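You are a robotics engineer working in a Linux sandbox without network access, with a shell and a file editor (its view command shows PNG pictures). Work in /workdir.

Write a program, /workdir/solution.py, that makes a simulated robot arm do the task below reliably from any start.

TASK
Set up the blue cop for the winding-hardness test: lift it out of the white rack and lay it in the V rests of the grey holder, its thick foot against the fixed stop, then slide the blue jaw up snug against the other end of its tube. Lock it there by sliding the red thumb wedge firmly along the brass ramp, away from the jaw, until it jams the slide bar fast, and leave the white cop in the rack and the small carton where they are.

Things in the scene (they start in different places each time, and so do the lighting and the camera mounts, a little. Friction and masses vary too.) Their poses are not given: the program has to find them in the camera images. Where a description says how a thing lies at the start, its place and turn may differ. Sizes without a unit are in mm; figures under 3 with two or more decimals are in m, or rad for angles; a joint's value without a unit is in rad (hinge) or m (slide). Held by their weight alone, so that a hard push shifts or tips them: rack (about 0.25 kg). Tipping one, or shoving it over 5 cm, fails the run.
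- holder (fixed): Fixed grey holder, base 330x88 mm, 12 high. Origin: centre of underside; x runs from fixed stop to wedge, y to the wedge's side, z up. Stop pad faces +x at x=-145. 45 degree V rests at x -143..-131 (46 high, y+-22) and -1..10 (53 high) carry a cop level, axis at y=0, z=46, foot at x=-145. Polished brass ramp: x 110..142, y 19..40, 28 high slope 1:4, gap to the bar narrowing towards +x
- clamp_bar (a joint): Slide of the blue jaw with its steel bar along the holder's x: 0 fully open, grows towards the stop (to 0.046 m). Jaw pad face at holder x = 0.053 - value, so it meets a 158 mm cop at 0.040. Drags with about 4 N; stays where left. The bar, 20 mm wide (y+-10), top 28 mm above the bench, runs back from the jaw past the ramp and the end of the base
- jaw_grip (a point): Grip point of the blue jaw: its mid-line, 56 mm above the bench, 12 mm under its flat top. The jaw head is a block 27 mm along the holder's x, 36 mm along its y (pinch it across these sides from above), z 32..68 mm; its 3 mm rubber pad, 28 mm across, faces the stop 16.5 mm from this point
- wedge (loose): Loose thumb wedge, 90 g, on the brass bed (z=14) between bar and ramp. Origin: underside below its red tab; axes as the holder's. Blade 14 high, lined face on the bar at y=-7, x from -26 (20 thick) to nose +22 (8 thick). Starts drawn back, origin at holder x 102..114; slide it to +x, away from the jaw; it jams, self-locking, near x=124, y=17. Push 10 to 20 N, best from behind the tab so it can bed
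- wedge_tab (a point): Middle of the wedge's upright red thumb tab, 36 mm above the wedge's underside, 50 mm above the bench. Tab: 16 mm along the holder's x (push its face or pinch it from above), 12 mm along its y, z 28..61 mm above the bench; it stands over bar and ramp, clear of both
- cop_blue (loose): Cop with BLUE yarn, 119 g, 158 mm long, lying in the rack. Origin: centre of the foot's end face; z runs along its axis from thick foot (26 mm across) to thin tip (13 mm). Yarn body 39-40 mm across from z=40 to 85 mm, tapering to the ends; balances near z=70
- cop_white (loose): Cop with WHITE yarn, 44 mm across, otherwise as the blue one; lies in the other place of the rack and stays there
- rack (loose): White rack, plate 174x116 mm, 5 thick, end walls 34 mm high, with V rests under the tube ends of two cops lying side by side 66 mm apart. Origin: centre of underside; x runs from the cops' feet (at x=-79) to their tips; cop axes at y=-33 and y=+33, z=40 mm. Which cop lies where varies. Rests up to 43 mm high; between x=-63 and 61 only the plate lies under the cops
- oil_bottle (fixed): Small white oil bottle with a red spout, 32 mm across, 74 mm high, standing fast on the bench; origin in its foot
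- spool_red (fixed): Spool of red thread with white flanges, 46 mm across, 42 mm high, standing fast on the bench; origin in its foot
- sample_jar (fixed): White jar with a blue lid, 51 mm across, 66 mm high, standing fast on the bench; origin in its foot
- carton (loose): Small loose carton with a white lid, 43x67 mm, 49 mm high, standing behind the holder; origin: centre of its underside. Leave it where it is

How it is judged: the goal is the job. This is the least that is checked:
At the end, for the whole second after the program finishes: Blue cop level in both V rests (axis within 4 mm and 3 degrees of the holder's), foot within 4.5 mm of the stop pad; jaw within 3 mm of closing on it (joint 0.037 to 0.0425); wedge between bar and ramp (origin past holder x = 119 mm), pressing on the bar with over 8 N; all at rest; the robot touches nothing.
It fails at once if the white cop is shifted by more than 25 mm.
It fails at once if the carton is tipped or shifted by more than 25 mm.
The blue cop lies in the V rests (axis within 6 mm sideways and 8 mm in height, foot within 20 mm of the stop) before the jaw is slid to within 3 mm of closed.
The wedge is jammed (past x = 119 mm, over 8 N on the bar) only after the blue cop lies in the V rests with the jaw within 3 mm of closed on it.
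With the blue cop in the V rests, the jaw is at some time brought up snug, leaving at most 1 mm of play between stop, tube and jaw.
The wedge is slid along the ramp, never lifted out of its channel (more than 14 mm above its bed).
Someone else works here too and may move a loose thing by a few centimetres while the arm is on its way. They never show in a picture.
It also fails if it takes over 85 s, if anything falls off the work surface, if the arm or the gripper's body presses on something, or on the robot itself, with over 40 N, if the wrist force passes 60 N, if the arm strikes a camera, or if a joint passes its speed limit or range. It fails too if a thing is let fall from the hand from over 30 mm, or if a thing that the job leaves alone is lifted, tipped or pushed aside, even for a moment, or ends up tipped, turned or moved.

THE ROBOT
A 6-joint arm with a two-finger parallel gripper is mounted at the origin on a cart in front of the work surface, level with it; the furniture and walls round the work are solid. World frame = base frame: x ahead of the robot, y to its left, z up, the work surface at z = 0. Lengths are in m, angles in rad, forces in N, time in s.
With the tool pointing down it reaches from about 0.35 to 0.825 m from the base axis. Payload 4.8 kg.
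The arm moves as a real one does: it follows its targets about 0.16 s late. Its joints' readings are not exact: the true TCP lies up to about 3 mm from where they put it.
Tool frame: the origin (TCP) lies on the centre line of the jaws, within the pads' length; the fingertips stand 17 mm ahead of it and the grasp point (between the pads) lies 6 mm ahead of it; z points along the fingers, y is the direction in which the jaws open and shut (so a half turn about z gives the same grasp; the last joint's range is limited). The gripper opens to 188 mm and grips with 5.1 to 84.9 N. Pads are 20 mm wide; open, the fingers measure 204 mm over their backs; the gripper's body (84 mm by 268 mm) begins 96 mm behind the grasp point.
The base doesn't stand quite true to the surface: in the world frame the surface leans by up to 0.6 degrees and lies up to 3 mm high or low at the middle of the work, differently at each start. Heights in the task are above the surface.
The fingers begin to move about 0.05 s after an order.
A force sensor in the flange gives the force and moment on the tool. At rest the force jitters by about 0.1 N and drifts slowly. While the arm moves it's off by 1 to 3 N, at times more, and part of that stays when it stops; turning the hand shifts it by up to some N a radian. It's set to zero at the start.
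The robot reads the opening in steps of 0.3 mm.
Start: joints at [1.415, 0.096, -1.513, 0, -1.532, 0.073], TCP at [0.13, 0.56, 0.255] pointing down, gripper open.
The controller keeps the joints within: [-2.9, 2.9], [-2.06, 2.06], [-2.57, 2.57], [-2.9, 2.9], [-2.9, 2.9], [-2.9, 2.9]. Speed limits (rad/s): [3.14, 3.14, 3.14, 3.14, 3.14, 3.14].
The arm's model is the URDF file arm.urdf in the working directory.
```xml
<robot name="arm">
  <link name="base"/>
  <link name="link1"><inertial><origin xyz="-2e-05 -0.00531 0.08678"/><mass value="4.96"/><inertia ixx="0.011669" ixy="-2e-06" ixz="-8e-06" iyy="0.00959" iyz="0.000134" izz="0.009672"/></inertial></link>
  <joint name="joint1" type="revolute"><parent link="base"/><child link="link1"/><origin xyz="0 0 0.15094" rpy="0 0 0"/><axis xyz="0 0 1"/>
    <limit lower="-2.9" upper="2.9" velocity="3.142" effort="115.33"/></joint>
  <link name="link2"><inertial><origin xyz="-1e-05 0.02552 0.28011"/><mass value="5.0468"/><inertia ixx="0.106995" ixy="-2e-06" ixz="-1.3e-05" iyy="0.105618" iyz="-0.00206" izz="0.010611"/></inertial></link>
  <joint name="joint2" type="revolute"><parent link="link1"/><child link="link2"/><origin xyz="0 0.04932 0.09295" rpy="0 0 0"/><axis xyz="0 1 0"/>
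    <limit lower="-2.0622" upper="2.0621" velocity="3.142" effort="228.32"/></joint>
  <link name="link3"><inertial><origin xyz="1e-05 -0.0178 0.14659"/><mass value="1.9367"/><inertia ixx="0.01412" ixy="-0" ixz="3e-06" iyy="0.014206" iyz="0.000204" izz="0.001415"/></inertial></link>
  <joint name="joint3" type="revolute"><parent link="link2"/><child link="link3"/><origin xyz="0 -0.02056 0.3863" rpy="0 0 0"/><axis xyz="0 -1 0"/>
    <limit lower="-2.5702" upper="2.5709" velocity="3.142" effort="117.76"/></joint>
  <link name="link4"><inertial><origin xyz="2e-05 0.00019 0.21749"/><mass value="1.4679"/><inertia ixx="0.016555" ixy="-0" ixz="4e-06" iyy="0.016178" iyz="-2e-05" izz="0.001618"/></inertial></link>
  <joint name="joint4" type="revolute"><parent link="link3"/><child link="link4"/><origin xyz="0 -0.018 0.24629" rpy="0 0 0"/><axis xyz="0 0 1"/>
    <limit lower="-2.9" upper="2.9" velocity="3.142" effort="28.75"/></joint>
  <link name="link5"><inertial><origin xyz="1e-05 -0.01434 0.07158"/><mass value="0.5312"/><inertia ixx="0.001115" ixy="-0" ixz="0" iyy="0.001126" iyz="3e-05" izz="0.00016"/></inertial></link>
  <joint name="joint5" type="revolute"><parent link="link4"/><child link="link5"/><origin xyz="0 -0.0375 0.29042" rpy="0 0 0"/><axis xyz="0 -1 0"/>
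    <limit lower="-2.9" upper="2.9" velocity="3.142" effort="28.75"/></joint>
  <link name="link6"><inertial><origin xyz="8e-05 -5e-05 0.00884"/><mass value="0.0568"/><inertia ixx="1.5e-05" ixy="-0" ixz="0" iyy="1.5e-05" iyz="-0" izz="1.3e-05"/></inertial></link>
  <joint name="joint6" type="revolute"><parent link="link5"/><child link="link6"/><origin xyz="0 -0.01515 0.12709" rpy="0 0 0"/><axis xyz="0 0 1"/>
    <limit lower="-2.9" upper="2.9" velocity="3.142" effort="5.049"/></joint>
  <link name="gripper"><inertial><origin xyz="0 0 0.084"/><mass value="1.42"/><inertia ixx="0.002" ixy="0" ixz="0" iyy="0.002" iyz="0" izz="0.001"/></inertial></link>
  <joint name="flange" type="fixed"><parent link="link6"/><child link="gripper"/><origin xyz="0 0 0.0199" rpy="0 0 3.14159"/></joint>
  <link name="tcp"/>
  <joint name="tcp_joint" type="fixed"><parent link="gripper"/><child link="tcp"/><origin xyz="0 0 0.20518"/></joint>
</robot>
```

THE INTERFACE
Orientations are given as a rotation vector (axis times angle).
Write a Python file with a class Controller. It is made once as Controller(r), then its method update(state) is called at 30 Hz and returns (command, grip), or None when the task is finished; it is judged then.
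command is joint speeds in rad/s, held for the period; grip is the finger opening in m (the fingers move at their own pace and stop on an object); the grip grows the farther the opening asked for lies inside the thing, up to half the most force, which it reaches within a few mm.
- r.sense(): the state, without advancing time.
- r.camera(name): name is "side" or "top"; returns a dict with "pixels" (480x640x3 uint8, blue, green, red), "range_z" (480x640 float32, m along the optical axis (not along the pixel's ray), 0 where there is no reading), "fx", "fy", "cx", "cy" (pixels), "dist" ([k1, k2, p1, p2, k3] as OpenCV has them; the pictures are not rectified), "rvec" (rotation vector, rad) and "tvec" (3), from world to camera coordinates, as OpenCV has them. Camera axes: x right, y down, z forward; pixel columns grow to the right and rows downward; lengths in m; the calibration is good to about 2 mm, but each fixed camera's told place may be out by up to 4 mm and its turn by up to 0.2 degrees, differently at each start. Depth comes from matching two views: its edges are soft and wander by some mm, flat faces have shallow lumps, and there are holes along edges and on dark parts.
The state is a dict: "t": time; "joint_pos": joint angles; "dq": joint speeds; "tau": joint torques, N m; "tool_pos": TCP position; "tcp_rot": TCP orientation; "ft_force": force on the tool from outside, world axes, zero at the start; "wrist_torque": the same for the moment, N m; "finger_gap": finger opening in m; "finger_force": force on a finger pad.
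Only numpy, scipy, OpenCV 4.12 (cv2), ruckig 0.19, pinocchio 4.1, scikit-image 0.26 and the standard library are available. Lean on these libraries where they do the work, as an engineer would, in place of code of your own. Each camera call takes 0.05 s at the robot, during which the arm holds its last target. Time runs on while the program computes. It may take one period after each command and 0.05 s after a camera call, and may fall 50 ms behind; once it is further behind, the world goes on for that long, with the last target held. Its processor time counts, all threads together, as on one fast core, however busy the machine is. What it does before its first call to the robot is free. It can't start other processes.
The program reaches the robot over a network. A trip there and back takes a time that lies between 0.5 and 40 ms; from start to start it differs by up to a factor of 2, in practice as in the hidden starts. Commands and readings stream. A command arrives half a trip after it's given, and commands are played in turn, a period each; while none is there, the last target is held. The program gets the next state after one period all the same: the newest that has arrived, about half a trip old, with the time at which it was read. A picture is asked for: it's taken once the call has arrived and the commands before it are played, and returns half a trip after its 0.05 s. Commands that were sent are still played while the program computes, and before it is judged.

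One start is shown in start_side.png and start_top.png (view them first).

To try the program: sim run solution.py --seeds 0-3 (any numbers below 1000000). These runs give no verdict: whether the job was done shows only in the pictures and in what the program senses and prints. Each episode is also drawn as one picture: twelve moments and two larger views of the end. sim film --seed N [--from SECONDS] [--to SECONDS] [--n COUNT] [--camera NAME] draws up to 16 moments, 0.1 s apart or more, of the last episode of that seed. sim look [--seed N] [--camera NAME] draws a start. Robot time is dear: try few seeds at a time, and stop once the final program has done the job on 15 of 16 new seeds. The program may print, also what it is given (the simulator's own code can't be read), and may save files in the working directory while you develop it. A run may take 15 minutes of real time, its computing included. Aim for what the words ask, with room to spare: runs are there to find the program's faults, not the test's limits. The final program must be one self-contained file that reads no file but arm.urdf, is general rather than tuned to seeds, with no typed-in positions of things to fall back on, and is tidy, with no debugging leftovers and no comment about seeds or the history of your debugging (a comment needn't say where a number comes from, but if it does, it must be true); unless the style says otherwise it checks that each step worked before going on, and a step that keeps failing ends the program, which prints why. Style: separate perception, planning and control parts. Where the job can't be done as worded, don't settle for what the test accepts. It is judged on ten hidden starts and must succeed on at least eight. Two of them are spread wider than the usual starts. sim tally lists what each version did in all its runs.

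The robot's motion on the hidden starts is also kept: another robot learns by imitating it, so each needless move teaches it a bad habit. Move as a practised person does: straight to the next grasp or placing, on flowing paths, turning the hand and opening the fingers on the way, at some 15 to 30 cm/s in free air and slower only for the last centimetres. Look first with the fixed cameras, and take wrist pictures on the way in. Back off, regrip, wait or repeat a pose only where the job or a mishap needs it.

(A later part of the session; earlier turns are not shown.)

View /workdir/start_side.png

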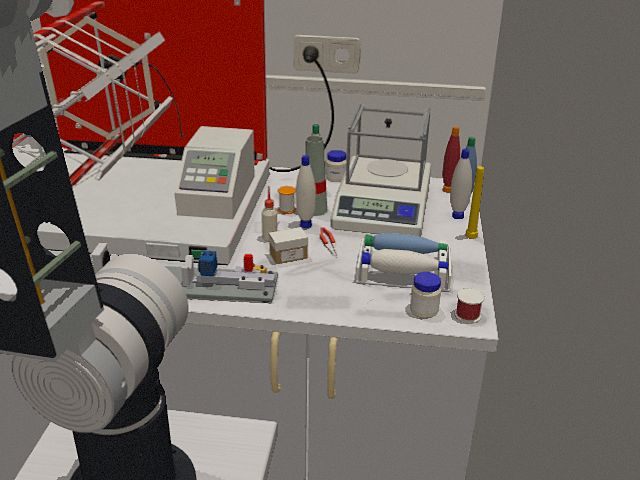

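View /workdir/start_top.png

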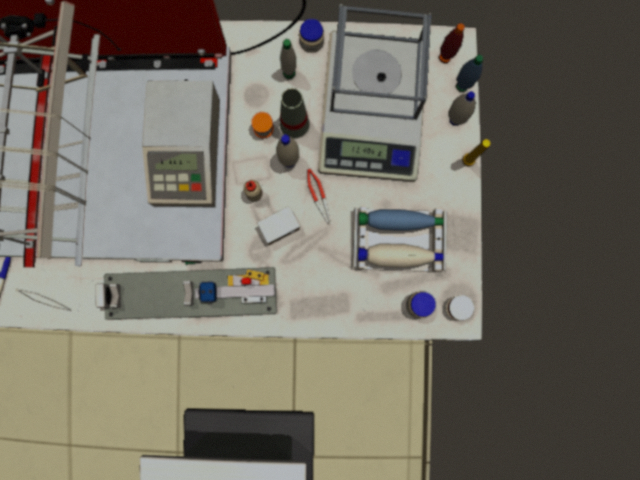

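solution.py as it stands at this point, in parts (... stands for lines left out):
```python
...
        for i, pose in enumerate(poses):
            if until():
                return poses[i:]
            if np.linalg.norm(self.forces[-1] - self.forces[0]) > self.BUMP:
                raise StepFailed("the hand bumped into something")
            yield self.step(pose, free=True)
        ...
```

View /workdir/pics/film_27_2.png

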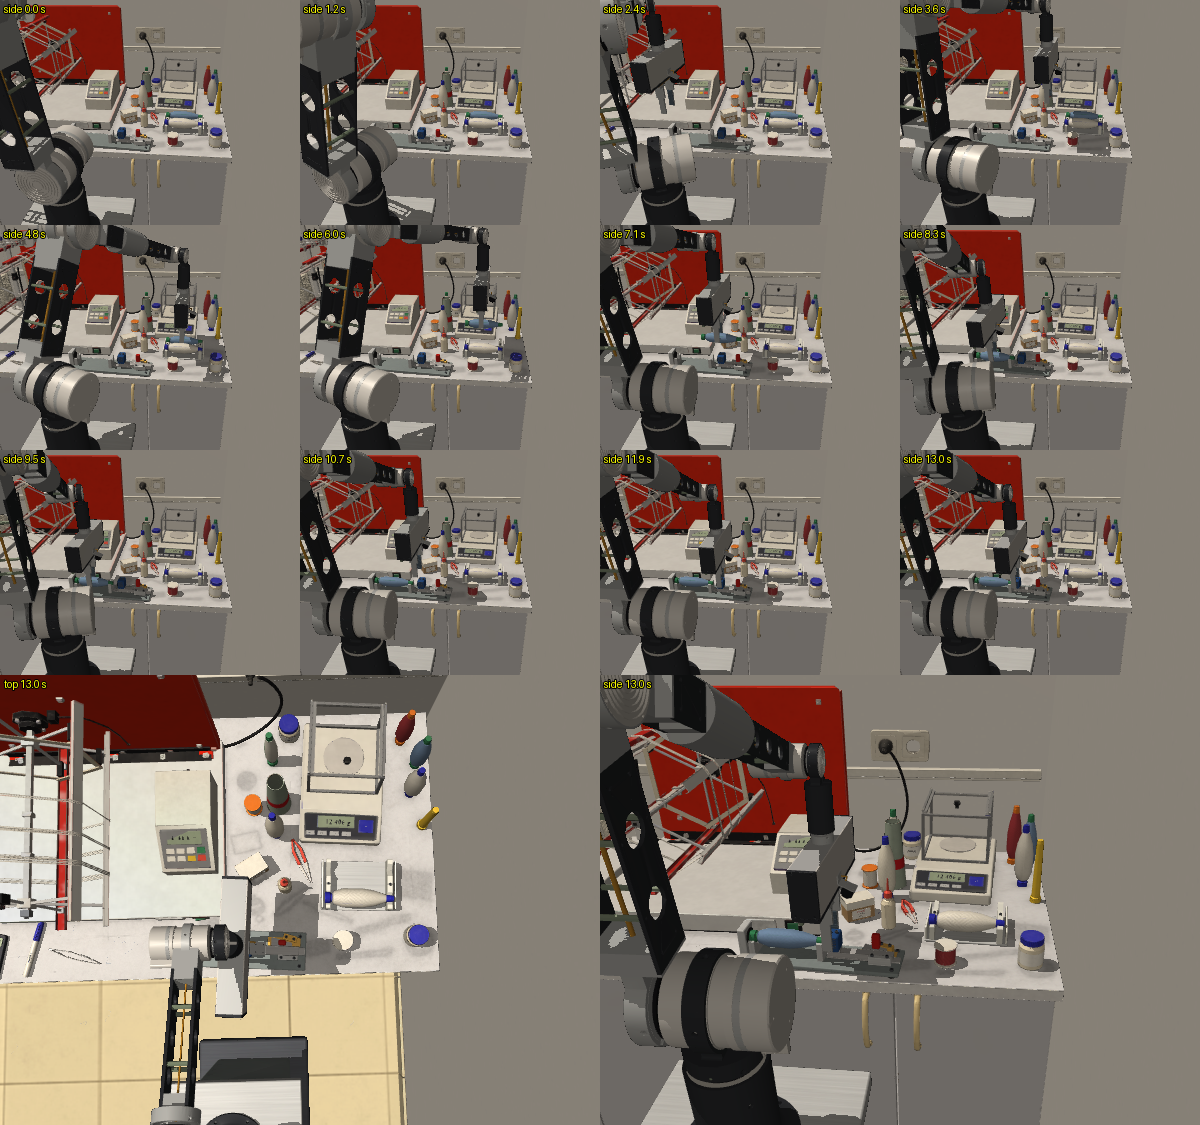

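```bash
cd /workdir; python - <<'E'
s=open('solution.py').read()
s=s.replace("if np.linalg.norm(self.forces[-1] - self.forces[0]) > self.BUMP:","if np.linalg.norm(self.force) - np.linalg.norm(self.forces[0] - self.zero) > self.BUMP:")
open('solution.py','w').write(s)
s=open('dev/mk.py').read()
s=s.replace("a=s.arm\n        e=","a=s.arm; a.BUMP=99\n        e=")
open('dev/mk.py','w').write(s)
E
cat > dev/plot.py <<'E'
import sys,os; sys.path.insert(0,'/workdir'); os.chdir('/workdir')
import pickle,numpy as np, solution as S
np.set_printoptions(suppress=True,linewidth=190,precision=1,floatmode='fixed',sign=' ')
d=pickle.load(open('data/r%03d.pkl'%int(sys.argv[1]),'rb')); t0,t1=float(sys.argv[2]),float(sys.argv[3]); k=int(sys.argv[4]) if len(sys.argv)>4 else 1
H=S.Holder(**d['holder']).shifted(d['offset']); C=S.Frame(**d['cop']).shifted(d['offset']); print(H.jaw_x,H.tab_x)
for l in d['log'][::k]:
    if t0<=l['t']<=t1:
        F=C if l['ph'].startswith('pick') else H
        print('%.2f'%l['t'],l['ph'].ljust(18),F.local(l['tgt'][:3])*1e3,F.local(l['pos'])*1e3,'F',l['F']@F.axes,'gap %.1f %.1f ff %.1f'%(l['gap']*1e3,l['grip']*1e3,l['ff']))
E
python dev/mk.py; sim run dev/run.py --seeds 2-2; python dev/plot.py 0 4 6.2 2;python dev/plot.py 0 7.9 20
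```

```text
seed 2: ran (19.65 s)
  peaks (forces smoothed over 0.04 s; joint_speed as a share of its limit): {'wrist_N': 16.06, 'joint_speed': 0.24}
  printed:
    Done: the cop is clamped and the wedge jammed.
    t 16.64 offset [-2.  -0.1 -1.2]
    saved 0
seed 2 drawn, picture: /workdir/pics/film_28_2.png
1 run
0.0475629497894639 0.1105190464932737
4.03 pick_cop/follow    [-4.4 -2.8 80.7] [-28.8 -17.1 103.7] F [ 0.6  1.3 -0.6] gap 57.1 57.0 ff 0.0
4.09 pick_cop/follow    [-1.0 -0.7 70.0] [-17.8 -12.0  97.0] F [ 1.2  1.6  0.0] gap 57.1 57.0 ff 0.0
4.21 pick_cop/follow    [  0.0   0.0  57.5] [-3.4 -7.3 83.5] F [ 1.5 -1.5 -0.2] gap 57.1 57.0 ff 0.0
4.28 pick_cop/follow    [-0.0 -0.0 44.7] [-1.4 -3.7 76.9] F [-0.1  1.0  2.2] gap 57.1 57.0 ff 0.0
4.34 pick_cop/follow    [-0.0 -0.0 33.6] [ 0.2 -0.8 68.1] F [-0.2  0.7 -0.1] gap 57.1 57.0 ff 0.0
4.41 pick_cop/follow    [-0.0 -0.0 24.1] [  1.4   2.3  58.9] F [ 0.2 -0.5  1.2] gap 57.1 57.0 ff 0.0
4.47 pick_cop/follow    [  0.0   0.0  16.1] [  1.4   3.1  47.4] F [-1.0 -0.7  1.0] gap 57.1 57.0 ff 0.0
4.54 pick_cop/follow    [ 0.0  0.0  9.8] [  1.0   2.7  36.0] F [ 0.2 -0.7  0.2] gap 57.1 57.0 ff 0.0
4.61 pick_cop/follow    [ 0.0  0.0  5.0] [  0.8   2.5  26.3] F [ 1.3  0.7  0.2] gap 57.1 57.0 ff 0.0
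4.67 pick_cop/follow    [ 0.0 -0.0  1.8] [  0.6   2.2  18.3] F [ 0.2  0.3  0.6] gap 57.1 57.0 ff 0.0
4.74 pick_cop/follow    [ 0.0  0.0  0.6] [  0.4   2.0  11.9] F [ 0.0  0.9  0.0] gap 57.1 57.0 ff 0.0
4.81 pick_cop/pinch     [ 0.0  0.0  0.0] [ 0.3  1.8  7.3] F [-0.8  1.0 -1.0] gap 57.1 54.7 ff 0.0
4.88 pick_cop/pinch     [ 0.0  0.0  0.0] [ 0.3  1.7  4.3] F [ 0.4  1.0  0.0] gap 56.3 50.0 ff 0.0
4.94 pick_cop/pinch     [ 0.0  0.0  0.0] [ 0.3  1.6  2.6] F [ 0.4  0.3 -0.1] gap 53.1 45.3 ff 0.0
5.01 pick_cop/pinch     [ 0.0  0.0  0.0] [ 0.2  1.7  1.9] F [ 0.4  0.3 -0.4] gap 48.5 40.7 ff 0.0
5.08 pick_cop/pinch     [ 0.0  0.0  0.0] [-0.0  1.7  1.5] F [-0.2  0.3 -0.1] gap 44.0 36.0 ff 0.0
5.14 pick_cop/pinch     [ 0.0  0.0  0.0] [-0.5  0.4  1.3] F [ 1.3 -0.3  0.1] gap 39.4 35.5 ff 0.2
5.21 lay_cop/follow     [ 271.4  192.0   40.3] [ 270.7  192.1   39.4] F [ 0.7  0.1  1.0] gap 38.3 35.5 ff 42.4
5.28 lay_cop/follow     [ 271.4  192.0   43.6] [ 270.7  192.1   39.4] F [ 0.7  0.2  0.9] gap 38.3 35.5 ff 42.4
5.34 lay_cop/follow     [ 271.4  192.0   50.1] [ 270.7  192.1   39.4] F [ 0.5  0.1  1.0] gap 38.3 35.5 ff 42.4
5.41 lay_cop/follow     [ 271.4  192.0   59.4] [ 270.7  192.1   39.4] F [-0.1  0.3  1.2] gap 38.3 35.5 ff 42.4
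5.47 lay_cop/follow     [ 271.4  192.0   71.4] [ 270.5  191.9   40.1] F [ 0.8  2.2 -4.1] gap 38.3 35.5 ff 42.4
5.54 lay_cop/follow     [ 271.4  192.0   85.5] [ 269.9  189.6   46.6] F [ 0.2 -1.4 -3.0] gap 38.3 35.5 ff 42.4
5.61 lay_cop/follow     [ 271.3  191.9   98.5] [ 269.8  188.6   58.3] F [-1.2 -1.9 -2.3] gap 38.3 35.5 ff 42.4
5.67 lay_cop/follow     [ 269.8  190.7  109.9] [ 270.7  191.1   72.5] F [ 0.7  1.2 -2.4] gap 38.3 35.5 ff 42.4
5.74 lay_cop/follow     [ 266.3  187.8  119.2] [ 271.4  193.3   86.5] F [ 0.8  1.4 -0.6] gap 38.3 35.5 ff 42.4
5.81 lay_cop/follow     [ 260.7  183.2  127.0] [ 271.6  193.9   98.9] F [ 0.4  1.9 -2.5] gap 38.3 35.5 ff 42.4
5.88 lay_cop/follow     [ 252.7  176.6  133.2] [ 270.5  190.8  110.0] F [ 2.1  1.1 -1.1] gap 38.3 35.5 ff 42.4
5.94 lay_cop/follow     [ 242.0  167.7  137.7] [ 268.6  187.4  121.0] F [ 1.7  0.1 -1.7] gap 38.3 35.5 ff 42.4
6.01 lay_cop/follow     [ 228.8  156.8  140.1] [ 263.1  184.2  130.8] F [ 1.3  1.4 -0.8] gap 38.3 35.5 ff 42.4
6.08 lay_cop/follow     [ 214.4  144.9  140.3] [ 253.9  177.2  136.9] F [ 0.7 -0.4  0.3] gap 38.3 35.5 ff 42.4
6.14 lay_cop/follow     [ 200.0  133.0  139.7] [ 242.4  167.8  141.0] F [ 1.0  0.8 -1.2] gap 38.3 35.5 ff 42.4
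0.0475629497894639 0.1105190464932737
7.91 lay_cop/follow     [-71.0  -0.0  54.4] [-70.0   0.2  69.1] F [ 1.1 -0.7 -1.8] gap 38.3 35.5 ff 42.4
7.94 lay_cop/follow     [-71.0   0.0  53.3] [-70.1   0.1  65.4] F [ 0.4 -0.6 -1.7] gap 38.3 35.5 ff 42.4
7.97 lay_cop/follow     [-71.0   0.0  52.1] [-70.2   0.1  62.2] F [ 0.3 -0.2 -1.5] gap 38.3 35.5 ff 42.4
8.01 lay_cop/follow     [-71.0   0.0  51.0] [-70.2   0.1  59.4] F [ 0.1  0.5 -1.1] gap 38.3 35.5 ff 42.4
8.04 lay_cop/press      [-71.0   0.0  50.5] [-70.3   0.1  57.0] F [-1.2  0.2 -0.3] gap 38.3 35.5 ff 42.4
8.07 lay_cop/press      [-71.0   0.0  50.0] [-70.3   0.1  55.0] F [-0.7 -0.4  1.1] gap 38.3 35.5 ff 42.4
8.11 lay_cop/press      [-71.0   0.0  49.5] [-70.4   0.3  53.4] F [-0.1  1.1  1.0] gap 38.3 35.5 ff 42.4
8.14 lay_cop/press      [-71.0   0.0  49.0] [-70.4   0.3  52.0] F [-0.1  0.0  0.3] gap 38.3 35.5 ff 42.4
8.18 lay_cop/press      [-71.0   0.0  48.5] [-70.5   0.3  51.0] F [-0.0  0.0  0.5] gap 38.3 35.5 ff 42.4
8.21 lay_cop/press      [-71.0   0.0  48.0] [-70.4  -0.1  50.2] F [-1.0 -0.5  0.6] gap 38.3 35.5 ff 42.4
8.24 lay_cop/press      [-71.4   0.0  48.0] [-70.4  -0.6  49.5] F [-0.9 -3.1  3.8] gap 38.3 35.5 ff 42.5
8.28 lay_cop/press      [-71.9   0.0  48.2] [-70.4  -0.9  49.0] F [-0.7 -4.7  7.5] gap 38.3 35.5 ff 42.4
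8.31 lay_cop/press      [-72.4  -0.0  48.3] [-70.4  -1.0  48.8] F [-1.2 -5.8 10.0] gap 38.3 35.5 ff 42.4
8.34 lay_cop/press      [-72.9  -0.0  48.5] [-70.4  -1.1  48.6] F [-0.4 -6.3 12.2] gap 38.3 35.5 ff 42.4
8.38 lay_cop/press      [-73.4  -0.0  48.7] [-70.5  -1.1  48.6] F [ 0.7 -6.5 13.3] gap 38.3 35.5 ff 42.4
8.41 lay_cop/press      [-73.9  -0.0  48.9] [-70.6  -1.1  48.5] F [ 1.5 -5.8 14.1] gap 38.3 35.5 ff 42.4
8.44 lay_cop/press      [-74.3  -0.0  49.1] [-71.0  -1.1  48.5] F [ 1.5 -5.1 13.7] gap 38.3 35.5 ff 42.4
8.47 lay_cop/press      [-74.5  -0.0  49.3] [-71.3  -1.1  48.4] F [ 1.6 -4.8 13.7] gap 38.3 35.5 ff 42.4
8.51 lay_cop/press      [-74.8  -0.0  49.5] [-71.7  -1.2  48.3] F [ 1.6 -5.0 12.6] gap 38.3 35.5 ff 42.4
8.54 lay_cop/press      [-75.1  -0.0  49.7] [-72.1  -1.2  48.2] F [ 1.1 -4.5 11.8] gap 38.3 35.5 ff 42.4
8.57 lay_cop/press      [-75.3  -0.0  49.8] [-72.5  -1.1  48.2] F [ 1.5 -4.3 10.2] gap 38.3 35.5 ff 42.4
8.61 lay_cop/press      [-75.6  -0.0  49.9] [-72.9  -1.1  48.0] F [ 1.0 -3.7  8.8] gap 38.3 35.5 ff 42.4
8.64 lay_cop/press      [-75.9  -0.0  50.1] [-73.1  -1.1  48.0] F [ 2.4 -3.1  8.4] gap 38.3 35.5 ff 42.4
8.68 lay_cop/press      [-76.1  -0.0  50.2] [-73.2  -1.2  48.0] F [ 1.8 -3.0  8.7] gap 38.3 35.5 ff 42.4
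8.71 lay_cop/press      [-76.4  -0.0  50.3] [-73.3  -1.1  48.0] F [ 2.2 -3.0  8.2] gap 38.3 35.5 ff 42.4
8.74 lay_cop/press      [-76.7  -0.0  50.4] [-73.2  -1.1  48.0] F [ 1.7 -3.1  8.3] gap 38.3 35.5 ff 42.4
8.78 lay_cop/press      [-76.9  -0.0  50.6] [-73.3  -1.2  48.0] F [ 2.0 -3.0  8.5] gap 38.3 35.5 ff 42.4
8.81 lay_cop/press      [-77.2  -0.0  50.7] [-73.3  -1.1  48.0] F [ 2.4 -2.8  8.5] gap 38.3 35.5 ff 42.4
8.84 lay_cop/press      [-77.5  -0.0  50.8] [-73.3  -1.1  48.0] F [ 1.8 -3.1  8.7] gap 38.3 35.5 ff 42.4
8.88 lay_cop/press      [-77.7  -0.0  50.9] [-73.2  -1.1  48.0] F [ 2.0 -2.9  8.3] gap 38.3 35.5 ff 42.4
8.91 lay_cop/press      [-78.0  -0.0  51.1] [-73.2  -1.1  48.0] F [ 1.9 -3.0  8.4] gap 38.3 35.5 ff 42.4
8.94 lay_cop/press      [-78.3  -0.0  51.2] [-73.2  -1.1  48.0] F [ 1.8 -3.0  8.5] gap 38.3 35.5 ff 42.4
8.97 lay_cop/press      [-78.5  -0.0  51.3] [-73.3  -1.1  48.0] F [ 2.1 -2.8  8.5] gap 38.3 35.5 ff 42.4
9.01 lay_cop/press      [-78.8  -0.0  51.4] [-73.3  -1.1  48.0] F [ 2.0 -3.1  8.5] gap 38.3 35.5 ff 42.4
9.04 lay_cop/press      [-79.1  -0.0  51.6] [-73.3  -1.1  48.0] F [ 2.2 -2.8  8.4] gap 38.3 35.5 ff 42.4
9.07 lay_cop/press      [-79.3  -0.0  51.7] [-73.3  -1.2  48.0] F [ 2.1 -3.1  8.5] gap 38.3 35.5 ff 42.4
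9.11 lay_cop/press      [-79.6  -0.0  51.8] [-73.3  -1.1  48.0] F [ 2.5 -3.0  8.3] gap 38.3 35.5 ff 42.4
9.14 lay_cop/press      [-79.9  -0.0  51.9] [-73.4  -1.2  48.0] F [ 3.1 -2.5  7.7] gap 38.3 35.5 ff 42.4
9.18 lay_cop/press      [-80.1  -0.0  52.0] [-73.7  -1.2  48.0] F [ 2.6 -2.2  7.3] gap 38.3 35.5 ff 42.4
9.21 lay_cop/press      [-80.4  -0.0  52.1] [-73.9  -1.2  48.0] F [ 2.6 -1.9  6.7] gap 38.3 35.5 ff 42.4
9.24 lay_cop/press      [-80.7  -0.0  52.2] [-74.2  -1.2  48.0] F [ 2.3 -1.4  6.2] gap 38.3 35.5 ff 42.4
9.28 lay_cop/press      [-80.9  -0.0  52.3] [-74.5  -1.2  48.0] F [ 2.4 -0.8  5.5] gap 38.3 35.5 ff 42.4
9.31 lay_cop/press      [-81.2  -0.0  52.3] [-74.8  -1.2  48.0] F [ 2.0 -1.0  4.5] gap 38.3 35.5 ff 42.4
9.34 lay_cop/press      [-81.5  -0.0  52.4] [-75.4  -1.2  48.0] F [ 1.0 -0.7  3.1] gap 38.3 35.5 ff 42.4
9.38 lay_cop/press      [-81.7  -0.0  52.4] [-76.0  -1.1  48.1] F [ 0.4 -1.2  2.7] gap 38.3 35.5 ff 42.4
9.41 lay_cop/press      [-82.0  -0.0  52.4] [-76.6  -1.0  48.2] F [ 0.5 -1.5  1.7] gap 38.3 35.5 ff 42.4
9.44 lay_cop/press      [-82.3  -0.0  52.4] [-76.9  -1.0  48.3] F [ 3.6 -0.7  1.1] gap 38.3 35.5 ff 42.4
9.47 lay_cop/hold       [-82.3  -0.0  52.4] [-76.9  -1.0  48.4] F [ 4.6 -1.1  0.7] gap 38.3 54.0 ff 42.4
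9.51 lay_cop/hold       [-82.3  -0.0  52.4] [-76.9  -0.9  48.6] F [ 5.2 -1.8  0.4] gap 38.3 54.0 ff 42.4
9.54 lay_cop/hold       [-82.3  -0.0  52.4] [-77.2  -0.6  48.8] F [ 6.2 -1.1  0.3] gap 39.1 54.0 ff 0.1
9.57 lay_cop/hold       [-82.3  -0.0  52.4] [-80.0  -0.2  49.3] F [-1.3  0.1  0.9] gap 43.7 54.0 ff 0.0
9.61 close_jaw/follow   [-82.2  -0.0  53.1] [-81.9   0.3  50.0] F [-1.6  0.0  1.6] gap 48.8 54.0 ff 0.0
9.64 close_jaw/follow   [-82.2  -0.0  53.7] [-83.7   0.7  50.3] F [-0.6  1.1  1.8] gap 51.5 54.0 ff 0.0
9.68 close_jaw/follow   [-82.2  -0.0  55.4] [-85.3   1.1  50.4] F [-3.5 -0.3  1.7] gap 52.8 54.0 ff 0.0
9.71 close_jaw/follow   [-82.1  -0.0  57.7] [-85.3   1.7  50.6] F [ 0.7  1.3  1.5] gap 53.3 54.0 ff 0.0
9.74 close_jaw/follow   [-81.8  -0.0  60.6] [-84.9   2.2  50.8] F [ 0.0  1.1  0.9] gap 53.6 54.0 ff 0.0
9.78 close_jaw/follow   [-81.2  -0.0  64.2] [-84.5   2.3  51.2] F [ 0.2  0.4  1.2] gap 53.9 54.0 ff 0.0
9.81 close_jaw/follow   [-80.3  -0.0  68.3] [-84.3   1.8  51.8] F [ 0.2  0.3  0.7] gap 53.9 54.0 ff 0.0
9.84 close_jaw/follow   [-78.7  -0.0  73.0] [-84.1   1.0  52.7] F [-0.4  0.5 -0.0] gap 53.9 54.0 ff 0.0
9.88 close_jaw/follow   [-76.4  -0.0  78.0] [-83.7   0.1  54.3] F [-0.5 -0.2 -1.0] gap 53.9 54.0 ff 0.0
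9.91 close_jaw/follow   [-73.5  -0.0  82.6] [-83.2  -0.3  57.0] F [ 0.9  0.3 -0.1] gap 53.9 54.0 ff 0.0
9.94 close_jaw/follow   [-69.9  -0.0  86.8] [-82.7  -0.4  60.5] F [ 0.5  0.2 -0.2] gap 53.9 54.0 ff 0.0
9.97 close_jaw/follow   [-65.6  -0.0  90.5] [-81.9  -0.3  64.6] F [-1.1  0.5  1.7] gap 53.9 54.0 ff 0.0
10.01 close_jaw/follow   [-60.7  -0.0  93.9] [-80.0   0.1  69.0] F [-1.4 -0.5  2.6] gap 53.9 54.0 ff 0.0
10.04 close_jaw/follow   [-54.9  -0.0  96.8] [-77.5   0.3  73.6] F [-1.4  0.3  2.3] gap 53.9 54.0 ff 0.0
10.07 close_jaw/follow   [-48.3  -0.0  99.3] [-74.5   0.6  78.0] F [-0.6  0.5  1.7] gap 53.9 54.0 ff 0.0
10.11 close_jaw/follow   [-41.0  -0.0 101.2] [-70.8   0.7  82.3] F [ 0.0  0.7  1.6] gap 53.9 54.0 ff 0.0
10.14 close_jaw/follow   [-32.9  -0.0 102.6] [-66.5   0.8  86.2] F [-1.3  0.3  1.2] gap 53.9 54.0 ff 0.0
10.18 close_jaw/follow   [-24.7  -0.0 103.4] [-61.6   0.9  89.7] F [-1.1  0.3  2.3] gap 53.9 54.0 ff 0.0
10.21 close_jaw/follow   [-16.7  -0.0 103.7] [-55.9   1.0  92.8] F [-0.6  0.1  2.1] gap 53.9 54.0 ff 0.0
10.24 close_jaw/follow   [ -9.1  -0.0 103.8] [-49.6   1.1  95.5] F [ 0.8 -0.5  2.1] gap 53.9 54.0 ff 0.0
10.28 close_jaw/follow   [ -1.9  -0.0 103.7] [-42.8   1.2  97.7] F [-0.1  0.6  2.0] gap 53.9 54.0 ff 0.0
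10.31 close_jaw/follow   [  4.9  -0.0 103.4] [-35.6   1.3  99.4] F [ 0.2  1.5  1.2] gap 53.9 54.0 ff 0.0
10.34 close_jaw/follow   [ 11.3  -0.0 102.9] [-28.2   1.5 100.8] F [-0.6  0.1  1.9] gap 53.9 54.0 ff 0.0
10.38 close_jaw/follow   [ 17.3  -0.0 102.2] [-20.8   1.8 102.0] F [ 0.6 -0.7  2.3] gap 53.9 54.0 ff 0.0
10.41 close_jaw/follow   [ 22.9  -0.0 101.3] [-13.6   2.2 102.9] F [ 0.6  0.2  1.9] gap 53.9 54.0 ff 0.0
10.44 close_jaw/follow   [ 28.0  -0.0 100.1] [ -6.5   2.5 103.5] F [-0.0  0.4  1.6] gap 53.9 54.0 ff 0.0
10.47 close_jaw/follow   [32.7 -0.0 98.7] [   0.3    2.8  103.8] F [ 0.3 -0.6  1.0] gap 53.9 54.0 ff 0.0
10.51 close_jaw/follow   [36.9 -0.0 97.0] [   6.9    3.0  104.0] F [-0.4  0.7  2.2] gap 53.9 54.0 ff 0.0
10.54 close_jaw/follow   [40.5 -0.0 95.0] [  13.2    3.1  104.0] F [-0.2  0.8  1.1] gap 53.9 54.0 ff 0.0
10.57 close_jaw/follow   [43.4 -0.0 92.6] [  19.1    3.0  103.9] F [-0.6  0.5  0.5] gap 53.9 54.0 ff 0.0
10.61 close_jaw/follow   [45.6 -0.0 90.0] [  24.9    2.8  103.6] F [ 0.5  0.7  1.2] gap 53.9 54.0 ff 0.0
10.64 close_jaw/follow   [46.9 -0.0 87.2] [  30.4    2.9  103.0] F [-0.4  1.4  0.5] gap 53.9 54.0 ff 0.0
10.68 close_jaw/follow   [47.5 -0.0 84.1] [  35.8    2.9  102.1] F [-1.2  1.0  1.8] gap 53.9 54.0 ff 0.0
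10.71 close_jaw/follow   [47.6 -0.0 80.4] [  40.8    2.8  100.5] F [ 2.5  1.7  2.9] gap 53.9 54.0 ff 0.0
10.74 close_jaw/follow   [47.6 -0.0 76.2] [ 43.1   2.5  97.9] F [ 0.3  1.2  2.0] gap 53.9 54.0 ff 0.0
10.78 close_jaw/follow   [47.6 -0.0 72.2] [ 44.8   1.9  94.7] F [-0.2  0.8  2.1] gap 53.9 54.0 ff 0.0
10.81 close_jaw/follow   [47.6 -0.0 68.5] [ 46.4   1.4  91.3] F [ 0.6  0.5  2.2] gap 53.9 54.0 ff 0.0
10.84 close_jaw/follow   [47.6 -0.0 65.3] [ 47.7   0.9  87.5] F [ 3.0 -0.0  2.1] gap 53.9 54.0 ff 0.0
10.88 close_jaw/follow   [47.6 -0.0 62.4] [ 48.1   0.5  83.4] F [-0.1 -0.4  2.1] gap 53.9 54.0 ff 0.0
10.91 close_jaw/follow   [47.6 -0.0 59.9] [ 48.3   0.0  79.3] F [ 0.8  0.5  2.3] gap 53.9 54.0 ff 0.0
10.94 close_jaw/follow   [47.6 -0.0 57.8] [48.5 -0.4 75.2] F [ 0.7  0.3  1.7] gap 53.9 54.0 ff 0.0
10.97 close_jaw/follow   [47.6 -0.0 56.1] [48.4 -0.7 71.4] F [-0.6  0.4  2.2] gap 53.9 54.0 ff 0.0
11.01 close_jaw/follow   [47.6 -0.0 54.8] [48.4 -0.9 67.9] F [ 0.5  0.7  1.8] gap 53.9 54.0 ff 0.0
11.04 close_jaw/follow   [47.6 -0.0 54.0] [48.4 -1.1 64.7] F [-0.2  0.4  1.2] gap 53.9 54.0 ff 0.0
11.07 close_jaw/follow   [47.6 -0.0 53.5] [48.4 -1.3 61.9] F [-0.4  0.8  2.3] gap 53.9 54.0 ff 0.0
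11.11 close_jaw/follow   [47.6 -0.0 53.0] [48.4 -1.4 59.6] F [-0.4 -0.7  2.1] gap 53.9 54.0 ff 0.0
11.14 close_jaw/arrive/hold [47.6 -0.0 53.0] [48.4 -1.4 57.6] F [-0.6 -0.2  0.7] gap 53.9 54.0 ff 0.0
11.18 close_jaw/pinch    [47.6 -0.0 53.0] [48.4 -1.5 56.1] F [-0.0  0.2 -0.3] gap 53.9 51.7 ff 0.0
11.21 close_jaw/pinch    [47.6 -0.0 53.0] [48.4 -1.4 54.8] F [ 0.8  0.4  0.5] gap 53.9 49.3 ff 0.0
11.24 close_jaw/pinch    [47.6 -0.0 53.0] [48.4 -1.4 54.0] F [ 0.5 -0.2  0.4] gap 53.3 47.0 ff 0.0
11.28 close_jaw/pinch    [47.6 -0.0 53.0] [48.4 -1.4 53.4] F [-0.3  0.0  0.9] gap 51.7 44.7 ff 0.0
11.31 close_jaw/pinch    [47.6 -0.0 53.0] [48.4 -1.3 53.0] F [ 0.5  0.1  0.8] gap 49.8 42.3 ff 0.0
11.34 close_jaw/pinch    [47.6 -0.0 53.0] [48.4 -1.3 52.7] F [ 0.6  0.1  0.3] gap 47.7 40.0 ff 0.0
11.38 close_jaw/pinch    [47.6 -0.0 53.0] [48.4 -1.2 52.5] F [ 0.9  0.0  0.5] gap 45.6 37.7 ff 0.0
11.41 close_jaw/pinch    [47.6 -0.0 53.0] [48.4 -1.2 52.4] F [ 0.5  0.1  0.8] gap 43.4 35.3 ff 0.0
11.44 close_jaw/pinch    [47.6 -0.0 53.0] [48.4 -1.2 52.3] F [ 0.8 -0.1  0.5] gap 41.0 34.0 ff 0.0
11.47 close_jaw/pinch    [47.6 -0.0 53.0] [48.4 -1.2 52.2] F [ 0.9 -0.2  0.7] gap 38.6 34.0 ff 0.0
11.51 close_jaw/pinch    [47.6 -0.0 53.0] [48.4 -1.0 52.2] F [ 0.4  0.5  0.2] gap 36.7 34.0 ff 0.7
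< truncated lines 152-164 >
...   0.0  53.0] [40.0 -0.7 52.2] F [ 5.2 -1.1  5.5] gap 35.9 34.0 ff 42.5
11.97 close_jaw/press    [ 31.2   0.0  53.0] [38.4 -0.7 52.2] F [ 4.3 -1.1  6.5] gap 35.9 34.0 ff 42.5
12.01 close_jaw/press    [30.9 -0.0 53.0] [36.9 -0.7 52.2] F [ 4.9 -1.6  6.9] gap 35.9 34.0 ff 42.5
12.04 close_jaw/press    [30.6 -0.0 53.0] [35.8 -0.8 52.2] F [ 4.5 -1.4  6.7] gap 35.9 34.0 ff 42.5
12.07 close_jaw/press    [30.4 -0.1 53.0] [34.9 -0.7 52.2] F [ 4.6 -1.4  6.5] gap 35.9 34.0 ff 42.5
12.11 close_jaw/press    [30.1 -0.1 53.0] [34.2 -0.8 52.2] F [ 4.4 -2.0  6.6] gap 35.9 34.0 ff 42.5
12.14 close_jaw/press    [29.8 -0.1 53.0] [33.6 -0.8 52.3] F [ 4.2 -2.0  6.8] gap 35.9 34.0 ff 42.5
12.18 close_jaw/press    [29.6 -0.2 53.0] [33.1 -0.8 52.2] F [ 4.2 -1.9  7.2] gap 35.9 34.0 ff 42.5
12.21 close_jaw/press    [29.3 -0.2 53.0] [32.7 -0.8 52.2] F [ 4.9 -1.6  7.6] gap 35.9 34.0 ff 42.5
12.24 close_jaw/press    [29.0 -0.2 53.0] [32.3 -0.7 52.3] F [ 4.7 -1.7  7.8] gap 35.9 34.0 ff 42.5
12.28 close_jaw/press    [28.8 -0.2 53.0] [32.0 -0.8 52.2] F [ 5.0 -1.9  8.5] gap 35.9 34.0 ff 42.5
12.31 close_jaw/press    [28.5 -0.3 53.0] [31.7 -0.8 52.2] F [ 4.7 -1.6  8.5] gap 35.9 34.0 ff 42.5
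12.34 close_jaw/press    [28.2 -0.3 53.0] [31.4 -0.8 52.3] F [ 4.9 -1.6  9.0] gap 35.9 34.0 ff 42.5
12.38 close_jaw/press    [28.0 -0.3 53.0] [31.1 -0.8 52.2] F [ 4.5 -1.8  9.2] gap 35.9 34.0 ff 42.5
12.41 close_jaw/press    [27.7 -0.4 53.0] [30.9 -0.8 52.2] F [ 4.6 -2.1  9.5] gap 35.9 34.0 ff 42.5
12.44 close_jaw/press    [27.4 -0.4 53.0] [30.6 -0.7 52.3] F [ 4.9 -1.6  9.7] gap 35.9 34.0 ff 42.5
12.47 close_jaw/press    [27.2 -0.4 53.0] [30.3 -0.8 52.2] F [ 5.0 -2.1  9.9] gap 35.9 34.0 ff 42.5
12.51 close_jaw/press    [26.9 -0.5 53.0] [30.0 -0.8 52.3] F [ 5.2 -1.7 10.1] gap 35.9 34.0 ff 42.5
12.54 close_jaw/press    [26.6 -0.5 53.0] [29.8 -0.8 52.3] F [ 4.9 -2.0 10.2] gap 35.9 34.0 ff 42.5
12.57 close_jaw/press    [26.4 -0.5 53.0] [29.5 -0.8 52.3] F [ 4.8 -1.9 10.4] gap 35.9 34.0 ff 42.5
12.61 close_jaw/press    [26.1 -0.6 53.0] [29.3 -0.8 52.3] F [ 5.3 -2.2 10.4] gap 35.9 34.0 ff 42.5
12.64 close_jaw/press    [25.8 -0.6 53.0] [29.0 -0.8 52.3] F [ 5.3 -2.6 11.4] gap 35.9 34.0 ff 42.5
12.68 close_jaw/press    [25.6 -0.6 53.0] [28.7 -0.8 52.2] F [ 5.1 -2.4 11.6] gap 35.9 34.0 ff 42.5
12.71 close_jaw/press    [25.3 -0.7 53.0] [28.5 -0.8 52.2] F [ 5.9 -2.2 12.0] gap 35.9 34.0 ff 42.5
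12.74 close_jaw/press    [25.0 -0.7 53.0] [28.5 -0.8 52.3] F [ 6.6 -2.0 11.9] gap 35.9 34.0 ff 42.5
12.78 close_jaw/press    [24.8 -0.7 53.0] [28.4 -0.8 52.3] F [ 7.4 -1.9 11.8] gap 35.9 34.0 ff 42.5
12.81 close_jaw/press    [24.5 -0.8 53.0] [28.3 -0.8 52.3] F [ 8.7 -2.1 12.2] gap 35.9 34.0 ff 42.5
12.84 close_jaw/press    [24.2 -0.8 53.0] [28.3 -0.8 52.2] F [ 9.4 -1.7 12.1] gap 35.9 34.0 ff 42.5
12.88 close_jaw/hold     [24.2 -0.8 53.0] [28.3 -0.8 52.2] F [10.5 -1.7 11.3] gap 35.9 54.0 ff 42.5
12.91 close_jaw/hold     [24.2 -0.8 53.0] [28.2 -0.8 52.3] F [11.1 -1.3 10.8] gap 35.9 54.0 ff 42.5
12.94 close_jaw/hold     [24.2 -0.8 53.0] [27.5 -0.9 52.0] F [ 6.8  0.7  4.2] gap 36.7 54.0 ff 0.0
12.97 jam_wedge/follow   [24.6 -0.8 52.9] [22.9 -2.0 50.2] F [-7.1  2.2 -3.4] gap 41.0 54.0 ff 0.0
13.01 jam_wedge/follow   [25.6 -0.8 52.8] [20.8 -4.6 49.6] F [-0.6 -0.1 -2.4] gap 46.9 54.0 ff 0.0
13.04 jam_wedge/follow   [27.3 -0.7 52.5] [19.2 -6.2 49.7] F [-4.2 -0.9  0.4] gap 50.4 54.0 ff 4.0
13.07 jam_wedge/follow   [29.5 -0.6 52.2] [20.0 -6.0 49.3] F [ 0.7  0.7 -0.8] gap 52.3 54.0 ff 0.0
13.11 jam_wedge/follow   [31.9 -0.5 51.9] [20.8 -4.9 49.5] F [-0.7  0.7 -0.3] gap 53.1 54.0 ff 0.0
13.14 jam_wedge/follow   [34.2 -0.3 51.5] [21.4 -3.9 49.8] F [-0.7 -0.0  1.3] gap 53.6 54.0 ff 0.0
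13.18 jam_wedge/follow   [36.5 -0.2 51.2] [22.0 -2.9 49.7] F [ 0.0 -0.1 -0.1] gap 53.9 54.0 ff 0.0
13.21 jam_wedge/follow   [ 38.9   0.0  50.9] [22.8 -2.0 49.8] F [ 0.3  0.6 -0.6] gap 53.9 54.0 ff 0.0
13.24 jam_wedge/follow   [ 41.2   0.3  50.5] [24.1 -1.6 50.0] F [-3.9  0.4  0.0] gap 53.9 54.0 ff 0.0
13.28 jam_wedge/follow   [ 43.5   0.6  50.2] [27.3 -1.6 49.8] F [-1.1  0.6 -0.1] gap 53.9 54.0 ff 0.0
13.31 jam_wedge/follow   [ 45.8   0.9  49.9] [30.3 -1.6 49.9] F [-0.8  0.0 -0.5] gap 53.9 54.0 ff 0.0
13.34 jam_wedge/follow   [ 48.2   1.3  49.6] [33.1 -1.4 50.1] F [-0.0  0.6 -0.6] gap 53.9 54.0 ff 0.0
13.38 jam_wedge/follow   [ 50.5   1.7  49.4] [35.9 -1.1 50.0] F [ 0.4  1.3 -0.5] gap 53.9 54.0 ff 0.0
13.41 jam_wedge/follow   [ 52.8   2.2  49.1] [38.8 -1.2 50.0] F [ 0.6 -0.2 -0.7] gap 53.9 54.0 ff 0.0
13.44 jam_wedge/follow   [ 55.0   2.8  48.8] [41.6 -1.2 50.2] F [-0.2 -0.2 -0.6] gap 53.9 54.0 ff 0.0
13.47 jam_wedge/follow   [ 57.3   3.5  48.6] [44.4 -1.1 50.5] F [-0.1  0.3  0.3] gap 53.9 54.0 ff 0.0
13.51 jam_wedge/follow   [ 59.5   4.3  48.4] [47.1 -0.8 50.6] F [-0.1 -0.1  0.5] gap 53.9 54.0 ff 0.0
13.54 jam_wedge/follow   [ 61.7   5.2  48.2] [49.7 -0.3 50.6] F [-0.3 -0.7 -0.2] gap 53.9 54.0 ff 0.0
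13.57 jam_wedge/follow   [ 63.8   6.2  48.1] [ 52.3   0.5  50.5] F [ 0.4 -0.1 -0.6] gap 53.9 54.0 ff 0.0
13.61 jam_wedge/follow   [ 65.8   7.4  48.0] [ 54.8   1.4  50.3] F [ 1.1  0.0  0.0] gap 53.9 0.0 ff 0.0
13.64 jam_wedge/follow   [ 67.7   8.9  48.0] [ 57.2   2.5  50.1] F [ 0.3  1.1  0.6] gap 53.9 0.0 ff 0.0
13.68 jam_wedge/follow   [ 69.6  10.3  48.0] [ 59.5   3.6  49.9] F [ 0.4  0.9 -0.2] gap 53.1 0.0 ff 0.0
13.71 jam_wedge/follow   [ 71.6  11.6  48.0] [ 61.8   4.8  49.7] F [ 1.0 -0.7 -0.5] gap 48.8 0.0 ff 0.0
13.74 jam_wedge/follow   [ 73.6  12.8  48.0] [ 63.9   6.0  49.5] F [ 1.1  0.0 -1.1] gap 42.6 0.0 ff 0.0
13.78 jam_wedge/follow   [ 75.7  13.9  48.0] [ 66.0   7.3  49.4] F [ 0.0  0.6  0.1] gap 35.4 0.0 ff 0.0
13.81 jam_wedge/follow   [ 77.9  14.8  48.0] [ 68.0   8.7  49.3] F [ 0.5  0.4  0.2] gap 27.9 0.0 ff 0.0
13.84 jam_wedge/follow   [ 80.1  15.6  48.0] [ 70.1  10.1  49.2] F [ 1.1  0.7 -0.1] gap 19.8 0.0 ff 0.0
13.88 jam_wedge/follow   [ 82.4  16.2  48.0] [ 72.1  11.4  49.1] F [-0.1  0.0 -0.5] gap 12.1 0.0 ff 0.0
13.91 jam_wedge/follow   [ 84.5  16.6  48.0] [ 74.1  12.6  49.0] F [-0.0  0.4  0.0] gap 5.9 0.0 ff 0.0
13.94 jam_wedge/follow   [ 86.3  16.8  48.0] [ 76.2  13.7  49.0] F [-0.4  0.4 -0.1] gap 2.9 0.0 ff 0.0
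13.97 jam_wedge/follow   [ 87.7  17.0  48.0] [ 78.4  14.7  48.9] F [-0.4  0.2  0.1] gap 1.3 0.0 ff 0.0
14.01 jam_wedge/follow   [ 88.7  17.0  48.0] [ 80.5  15.5  48.9] F [ 1.2 -0.5 -0.2] gap 0.8 0.0 ff 0.0
14.04 jam_wedge/follow   [ 89.2  17.0  48.0] [ 82.6  16.2  48.8] F [ 0.1  0.1  0.0] gap 0.5 0.0 ff 0.0
14.07 jam_wedge/follow   [ 89.5  17.0  48.0] [ 84.5  16.7  48.8] F [ 0.4  0.8  0.3] gap 0.5 0.0 ff 0.0
14.11 jam_wedge/press    [ 90.3  17.0  48.0] [ 86.1  17.1  48.8] F [ 0.1  0.9  0.2] gap 0.5 0.0 ff 0.0
14.14 jam_wedge/press    [ 91.5  17.0  48.0] [ 87.6  17.4  48.7] F [-0.3  0.8  0.7] gap 0.5 0.0 ff 0.0
14.18 jam_wedge/press    [ 92.8  17.0  48.0] [ 88.8  17.5  48.7] F [-0.0  0.8  0.2] gap 0.5 0.0 ff 0.0
14.21 jam_wedge/press    [ 94.1  17.0  48.0] [ 89.7  17.6  48.7] F [-0.2 -0.3 -0.2] gap 0.5 0.0 ff 0.0
14.24 jam_wedge/press    [ 95.5  17.0  48.0] [ 90.6  17.6  48.6] F [-0.6 -0.3 -0.4] gap 0.5 0.0 ff 0.0
14.28 jam_wedge/press    [ 96.8  17.0  48.0] [ 91.6  17.7  48.6] F [-0.4 -0.4 -0.8] gap 0.5 0.0 ff 0.0
14.31 jam_wedge/press    [ 98.1  17.0  48.0] [ 92.6  17.7  48.7] F [-1.8  0.3 -0.5] gap 0.5 0.0 ff 0.1
14.34 jam_wedge/press    [ 99.5  17.0  48.0] [ 93.7  17.7  48.6] F [-1.1  0.2 -0.9] gap 0.5 0.0 ff 0.0
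14.38 jam_wedge/press    [ 100.8   17.0   48.0] [ 94.8  17.7  48.6] F [ 0.2  0.5 -0.3] gap 0.5 0.0 ff 0.1
14.41 jam_wedge/press    [ 102.0   17.0   48.0] [ 95.9  17.8  48.6] F [-0.5  0.3  0.1] gap 0.5 0.0 ff 0.1
14.44 jam_wedge/press    [ 103.0   17.0   48.0] [ 97.2  17.8  48.6] F [-0.2 -0.2  0.3] gap 0.5 0.0 ff 0.1
14.47 jam_wedge/press    [ 103.7   17.0   48.0] [ 98.5  17.8  48.6] F [ 0.0 -0.1 -0.3] gap 0.5 0.0 ff 0.1
14.51 jam_wedge/press    [ 104.2   17.0   48.0] [ 99.8  17.8  48.6] F [-0.1 -0.1 -0.7] gap 0.5 0.0 ff 0.1
14.54 jam_wedge/press    [ 104.4   17.0   48.0] [ 101.1   17.7   48.6] F [ 0.0 -1.0 -0.7] gap 0.5 0.0 ff 0.1
14.57 jam_wedge/press    [ 104.7   17.0   48.0] [ 102.2   17.7   48.6] F [-0.7 -0.7  0.2] gap 0.5 0.0 ff 0.1
14.61 jam_wedge/press    [ 105.0   17.0   48.0] [ 103.0   17.8   48.6] F [-0.9  0.1  0.1] gap 0.5 0.0 ff 0.1
14.64 jam_wedge/press    [ 105.2   17.0   48.0] [ 103.6   17.8   48.6] F [-1.2  0.0  0.2] gap 0.5 0.0 ff 0.1
14.68 jam_wedge/press    [ 105.5   17.0   48.0] [ 104.2   17.7   48.6] F [-0.7  0.1 -0.1] gap 0.5 0.0 ff 0.1
14.71 jam_wedge/press    [ 105.8   17.0   48.0] [ 104.7   17.6   48.6] F [-0.7  0.2 -0.5] gap 0.5 0.0 ff 0.1
14.74 jam_wedge/press    [ 106.0   17.0   48.0] [ 105.1   17.5   48.6] F [-0.6 -0.0 -0.1] gap 0.5 0.0 ff 0.1
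14.78 jam_wedge/press    [ 106.3   17.0   48.0] [ 105.5   17.4   48.6] F [-0.9 -0.4 -0.1] gap 0.5 0.0 ff 0.1
14.81 jam_wedge/press    [ 106.6   17.0   48.0] [ 105.8   17.4   48.6] F [-0.6 -0.5 -0.3] gap 0.5 0.0 ff 0.5
14.84 jam_wedge/press    [ 106.8   17.0   48.0] [ 105.8   17.3   48.6] F [-1.5 -0.4 -0.3] gap 0.5 0.0 ff 0.6
14.88 jam_wedge/press    [ 107.1   17.0   48.0] [ 105.8   17.4   48.6] F [-2.1 -0.2  0.1] gap 0.5 0.0 ff 1.0
14.91 jam_wedge/press    [ 107.4   17.0   48.0] [ 105.9   17.3   48.6] F [-2.8 -0.3  0.4] gap 0.5 0.0 ff 1.2
14.94 jam_wedge/press    [ 107.6   17.0   48.0] [ 105.9   17.3   48.6] F [-3.2 -0.1  0.4] gap 0.5 0.0 ff 1.5
14.97 jam_wedge/press    [ 107.9   17.0   48.0] [ 106.0   17.3   48.7] F [-3.9 -0.1  0.8] gap 0.5 0.0 ff 1.9
15.01 jam_wedge/press    [ 108.2   17.0   48.0] [ 106.1   17.3   48.7] F [-4.9 -0.1  1.1] gap 0.5 0.0 ff 2.2
15.04 jam_wedge/press    [ 108.4   17.0   48.0] [ 106.1   17.3   48.7] F [-5.5 -0.1  1.4] gap 0.5 0.0 ff 2.6
15.07 jam_wedge/press    [ 108.7   17.0   48.0] [ 106.2   17.3   48.7] F [-6.6  0.0  1.6] gap 0.5 0.0 ff 3.0
15.11 jam_wedge/press    [ 109.0   17.0   48.0] [ 106.3   17.3   48.7] F [-7.3 -0.5  1.8] gap 0.5 0.0 ff 3.3
15.14 jam_wedge/press    [ 109.2   17.0   48.0] [ 106.3   17.3   48.7] F [-7.7 -0.3  2.4] gap 0.5 0.0 ff 3.5
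15.18 jam_wedge/press    [ 109.5   17.0   48.0] [ 106.3   17.3   48.7] F [-8.3 -1.1  2.6] gap 0.5 0.0 ff 3.8
15.21 jam_wedge/press    [ 109.8   17.0   48.0] [ 106.4   17.3   48.8] F [-8.9 -0.9  3.0] gap 0.5 0.0 ff 4.0
15.24 jam_wedge/press    [ 110.0   17.0   48.0] [ 106.4   17.3   48.8] F [-9.2 -1.4  3.6] gap 0.5 0.0 ff 4.3
15.28 jam_wedge/press    [ 110.3   17.0   48.0] [ 106.4   17.3   48.8] F [-9.6 -1.7  3.9] gap 0.5 0.0 ff 4.6
15.31 jam_wedge/press    [ 110.6   17.0   48.0] [ 106.5   17.3   48.8] F [-10.2  -1.7   4.5] gap 0.5 0.0 ff 4.8
15.34 jam_wedge/press    [ 110.8   17.0   48.0] [ 106.5   17.3   48.8] F [-10.8  -2.0   4.9] gap 0.5 0.0 ff 5.1
15.38 jam_wedge/press    [ 111.1   17.0   48.0] [ 106.6   17.3   48.8] F [-11.5  -2.4   5.3] gap 0.5 0.0 ff 5.3
15.41 jam_wedge/press    [ 111.4   17.0   48.0] [ 106.6   17.3   48.8] F [-11.7  -2.3   6.0] gap 0.5 0.0 ff 5.6
15.44 jam_wedge/hold     [ 111.4   17.0   48.0] [ 106.6   17.3   48.8] F [-12.4  -2.6   6.5] gap 0.5 0.0 ff 5.9
15.47 jam_wedge/hold     [ 111.4   17.0   48.0] [ 106.7   17.3   48.8] F [-12.7  -3.3   7.2] gap 0.5 0.0 ff 6.1
15.51 jam_wedge/hold     [ 111.4   17.0   48.0] [ 106.7   17.3   48.8] F [-13.6  -3.5   7.5] gap 0.5 0.0 ff 6.4
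15.54 jam_wedge/hold     [ 111.4   17.0   48.0] [ 106.7   17.3   48.8] F [-13.7  -3.8   7.6] gap 0.5 0.0 ff 6.5
15.57 jam_wedge/hold     [ 111.4   17.0   48.0] [ 106.7   17.3   48.8] F [-14.1  -4.0   8.0] gap 0.5 0.0 ff 6.6
15.61 jam_wedge/hold     [ 111.4   17.0   48.0] [ 106.7   17.3   48.8] F [-14.2  -4.0   8.2] gap 0.5 0.0 ff 6.7
15.64 jam_wedge/hold     [ 111.4   17.0   48.0] [ 106.7   17.4   48.8] F [-14.2  -4.1   8.3] gap 0.5 0.0 ff 6.7
15.68 jam_wedge/hold     [ 111.4   17.0   48.0] [ 106.7   17.4   48.8] F [-14.4  -3.9   8.2] gap 0.5 0.0 ff 6.8
15.71 jam_wedge/hold     [ 111.4   17.0   48.0] [ 106.7   17.4   48.8] F [-14.2  -4.0   8.1] gap 0.5 0.0 ff 6.8
15.74 jam_wedge/follow   [ 111.0   17.0   48.0] [ 106.7   17.4   48.8] F [-14.4  -4.1   8.2] gap 0.5 0.0 ff 6.8
15.78 jam_wedge/follow   [ 110.1   17.0   48.5] [ 106.7   17.4   48.8] F [-14.4  -4.0   8.1] gap 0.5 0.0 ff 6.8
15.81 jam_wedge/follow   [ 109.0   17.0   49.8] [ 106.7   17.4   48.8] F [-14.3  -4.0   8.0] gap 0.5 0.0 ff 6.8
15.84 jam_wedge/follow   [ 108.0   17.0   51.9] [ 106.7   17.4   48.8] F [-14.2  -4.2   8.3] gap 0.5 0.0 ff 6.8
15.88 jam_wedge/follow   [ 107.1   17.0   54.8] [ 106.8   17.4   48.8] F [-14.3  -4.3   8.1] gap 0.5 0.0 ff 6.8
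15.91 jam_wedge/follow   [ 106.4   17.0   58.5] [ 106.7   17.3   48.9] F [-14.2  -2.7   7.1] gap 0.5 0.0 ff 6.5
15.94 jam_wedge/follow   [ 105.7   17.0   62.8] [ 106.8   17.3   48.9] F [-13.0  -1.1   4.2] gap 0.5 0.0 ff 6.0
15.97 jam_wedge/follow   [ 105.1   17.0   67.9] [ 107.0   17.2   49.1] F [-10.4   1.1  -0.6] gap 0.5 0.0 ff 4.9
16.01 jam_wedge/follow   [ 104.6   17.0   73.6] [ 107.1   17.2   49.5] F [-6.5  0.5 -5.7] gap 0.5 0.0 ff 3.2
16.04 jam_wedge/follow   [ 104.2   17.0   79.3] [ 107.2   17.0   50.7] F [-5.1  0.5 -6.6] gap 0.5 0.0 ff 2.6
16.07 jam_wedge/follow   [ 104.0   17.0   84.6] [ 107.2   16.5   53.5] F [-5.0  0.0 -6.0] gap 0.5 0.0 ff 2.2
16.11 jam_wedge/follow   [ 103.8   17.0   89.6] [ 107.3   16.0   57.4] F [-4.1 -1.4 -4.8] gap 0.5 0.0 ff 1.9
16.14 jam_wedge/follow   [ 103.6   17.0   94.1] [ 107.5   15.5   62.0] F [-3.7 -1.2 -4.7] gap 0.5 0.0 ff 1.7
16.18 jam_wedge/follow   [ 103.5   17.0   98.2] [ 107.7   15.0   67.3] F [-3.3 -1.9 -3.3] gap 0.5 0.0 ff 1.5
16.21 jam_wedge/follow   [ 103.5   17.0  102.0] [ 108.5   15.4   73.1] F [ 0.1 -0.4 -1.8] gap 0.5 0.0 ff 0.0
16.24 jam_wedge/follow   [ 103.4   17.0  105.4] [ 109.6   16.5   79.3] F [ 1.0  0.6  0.4] gap 0.5 0.0 ff 0.0
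16.27 jam_wedge/follow   [ 103.4   17.0  108.3] [ 109.9   17.7   85.0] F [ 0.9  0.1  0.8] gap 0.5 0.0 ff 0.0
16.31 jam_wedge/follow   [ 103.4   17.0  110.9] [ 109.8   18.6   90.0] F [-0.6  0.3  1.7] gap 0.5 0.0 ff 0.0
16.34 jam_wedge/follow   [ 103.4   17.0  113.1] [ 109.3   19.4   94.5] F [ 0.4  0.7  1.5] gap 0.5 0.0 ff 0.0
16.38 jam_wedge/follow   [ 103.4   17.0  114.8] [ 108.7   19.8   98.6] F [ 0.4  0.4  0.6] gap 0.5 0.0 ff 0.0
16.41 jam_wedge/follow   [ 103.4   17.0  116.2] [ 108.2   19.9  102.3] F [ 0.2  0.7  0.2] gap 0.5 0.0 ff 0.0
16.44 jam_wedge/follow   [ 103.4   17.0  117.2] [ 107.7   19.6  105.5] F [-0.7  0.2  0.1] gap 0.5 0.0 ff 0.0
16.48 jam_wedge/follow   [ 103.4   17.0  117.7] [ 107.2   19.3  108.4] F [ 0.7  0.3 -0.2] gap 0.5 0.0 ff 0.0
16.51 jam_wedge/follow   [ 103.4   17.0  118.0] [ 106.8   19.0  110.7] F [ 0.6  0.2  0.3] gap 0.5 0.0 ff 0.0
16.54 jam_wedge/arrive/hold [ 103.4   17.0  118.0] [ 106.4   18.8  112.8] F [ 0.7 -0.2  0.6] gap 0.5 0.0 ff 0.0
16.57 jam_wedge/arrive/hold [ 103.4   17.0  118.0] [ 106.1   18.7  114.4] F [ 0.0 -0.5  0.4] gap 0.5 0.0 ff 0.0
16.61 jam_wedge/arrive/hold [ 103.4   17.0  118.0] [ 105.8   18.5  115.6] F [-0.6 -0.7  0.2] gap 0.5 0.0 ff 0.0
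16.64                    [ 103.4   17.0  118.0] [ 105.4   18.4  116.5] F [ 0.3 -0.3 -0.2] gap 0.5 0.0 ff 0.0
```

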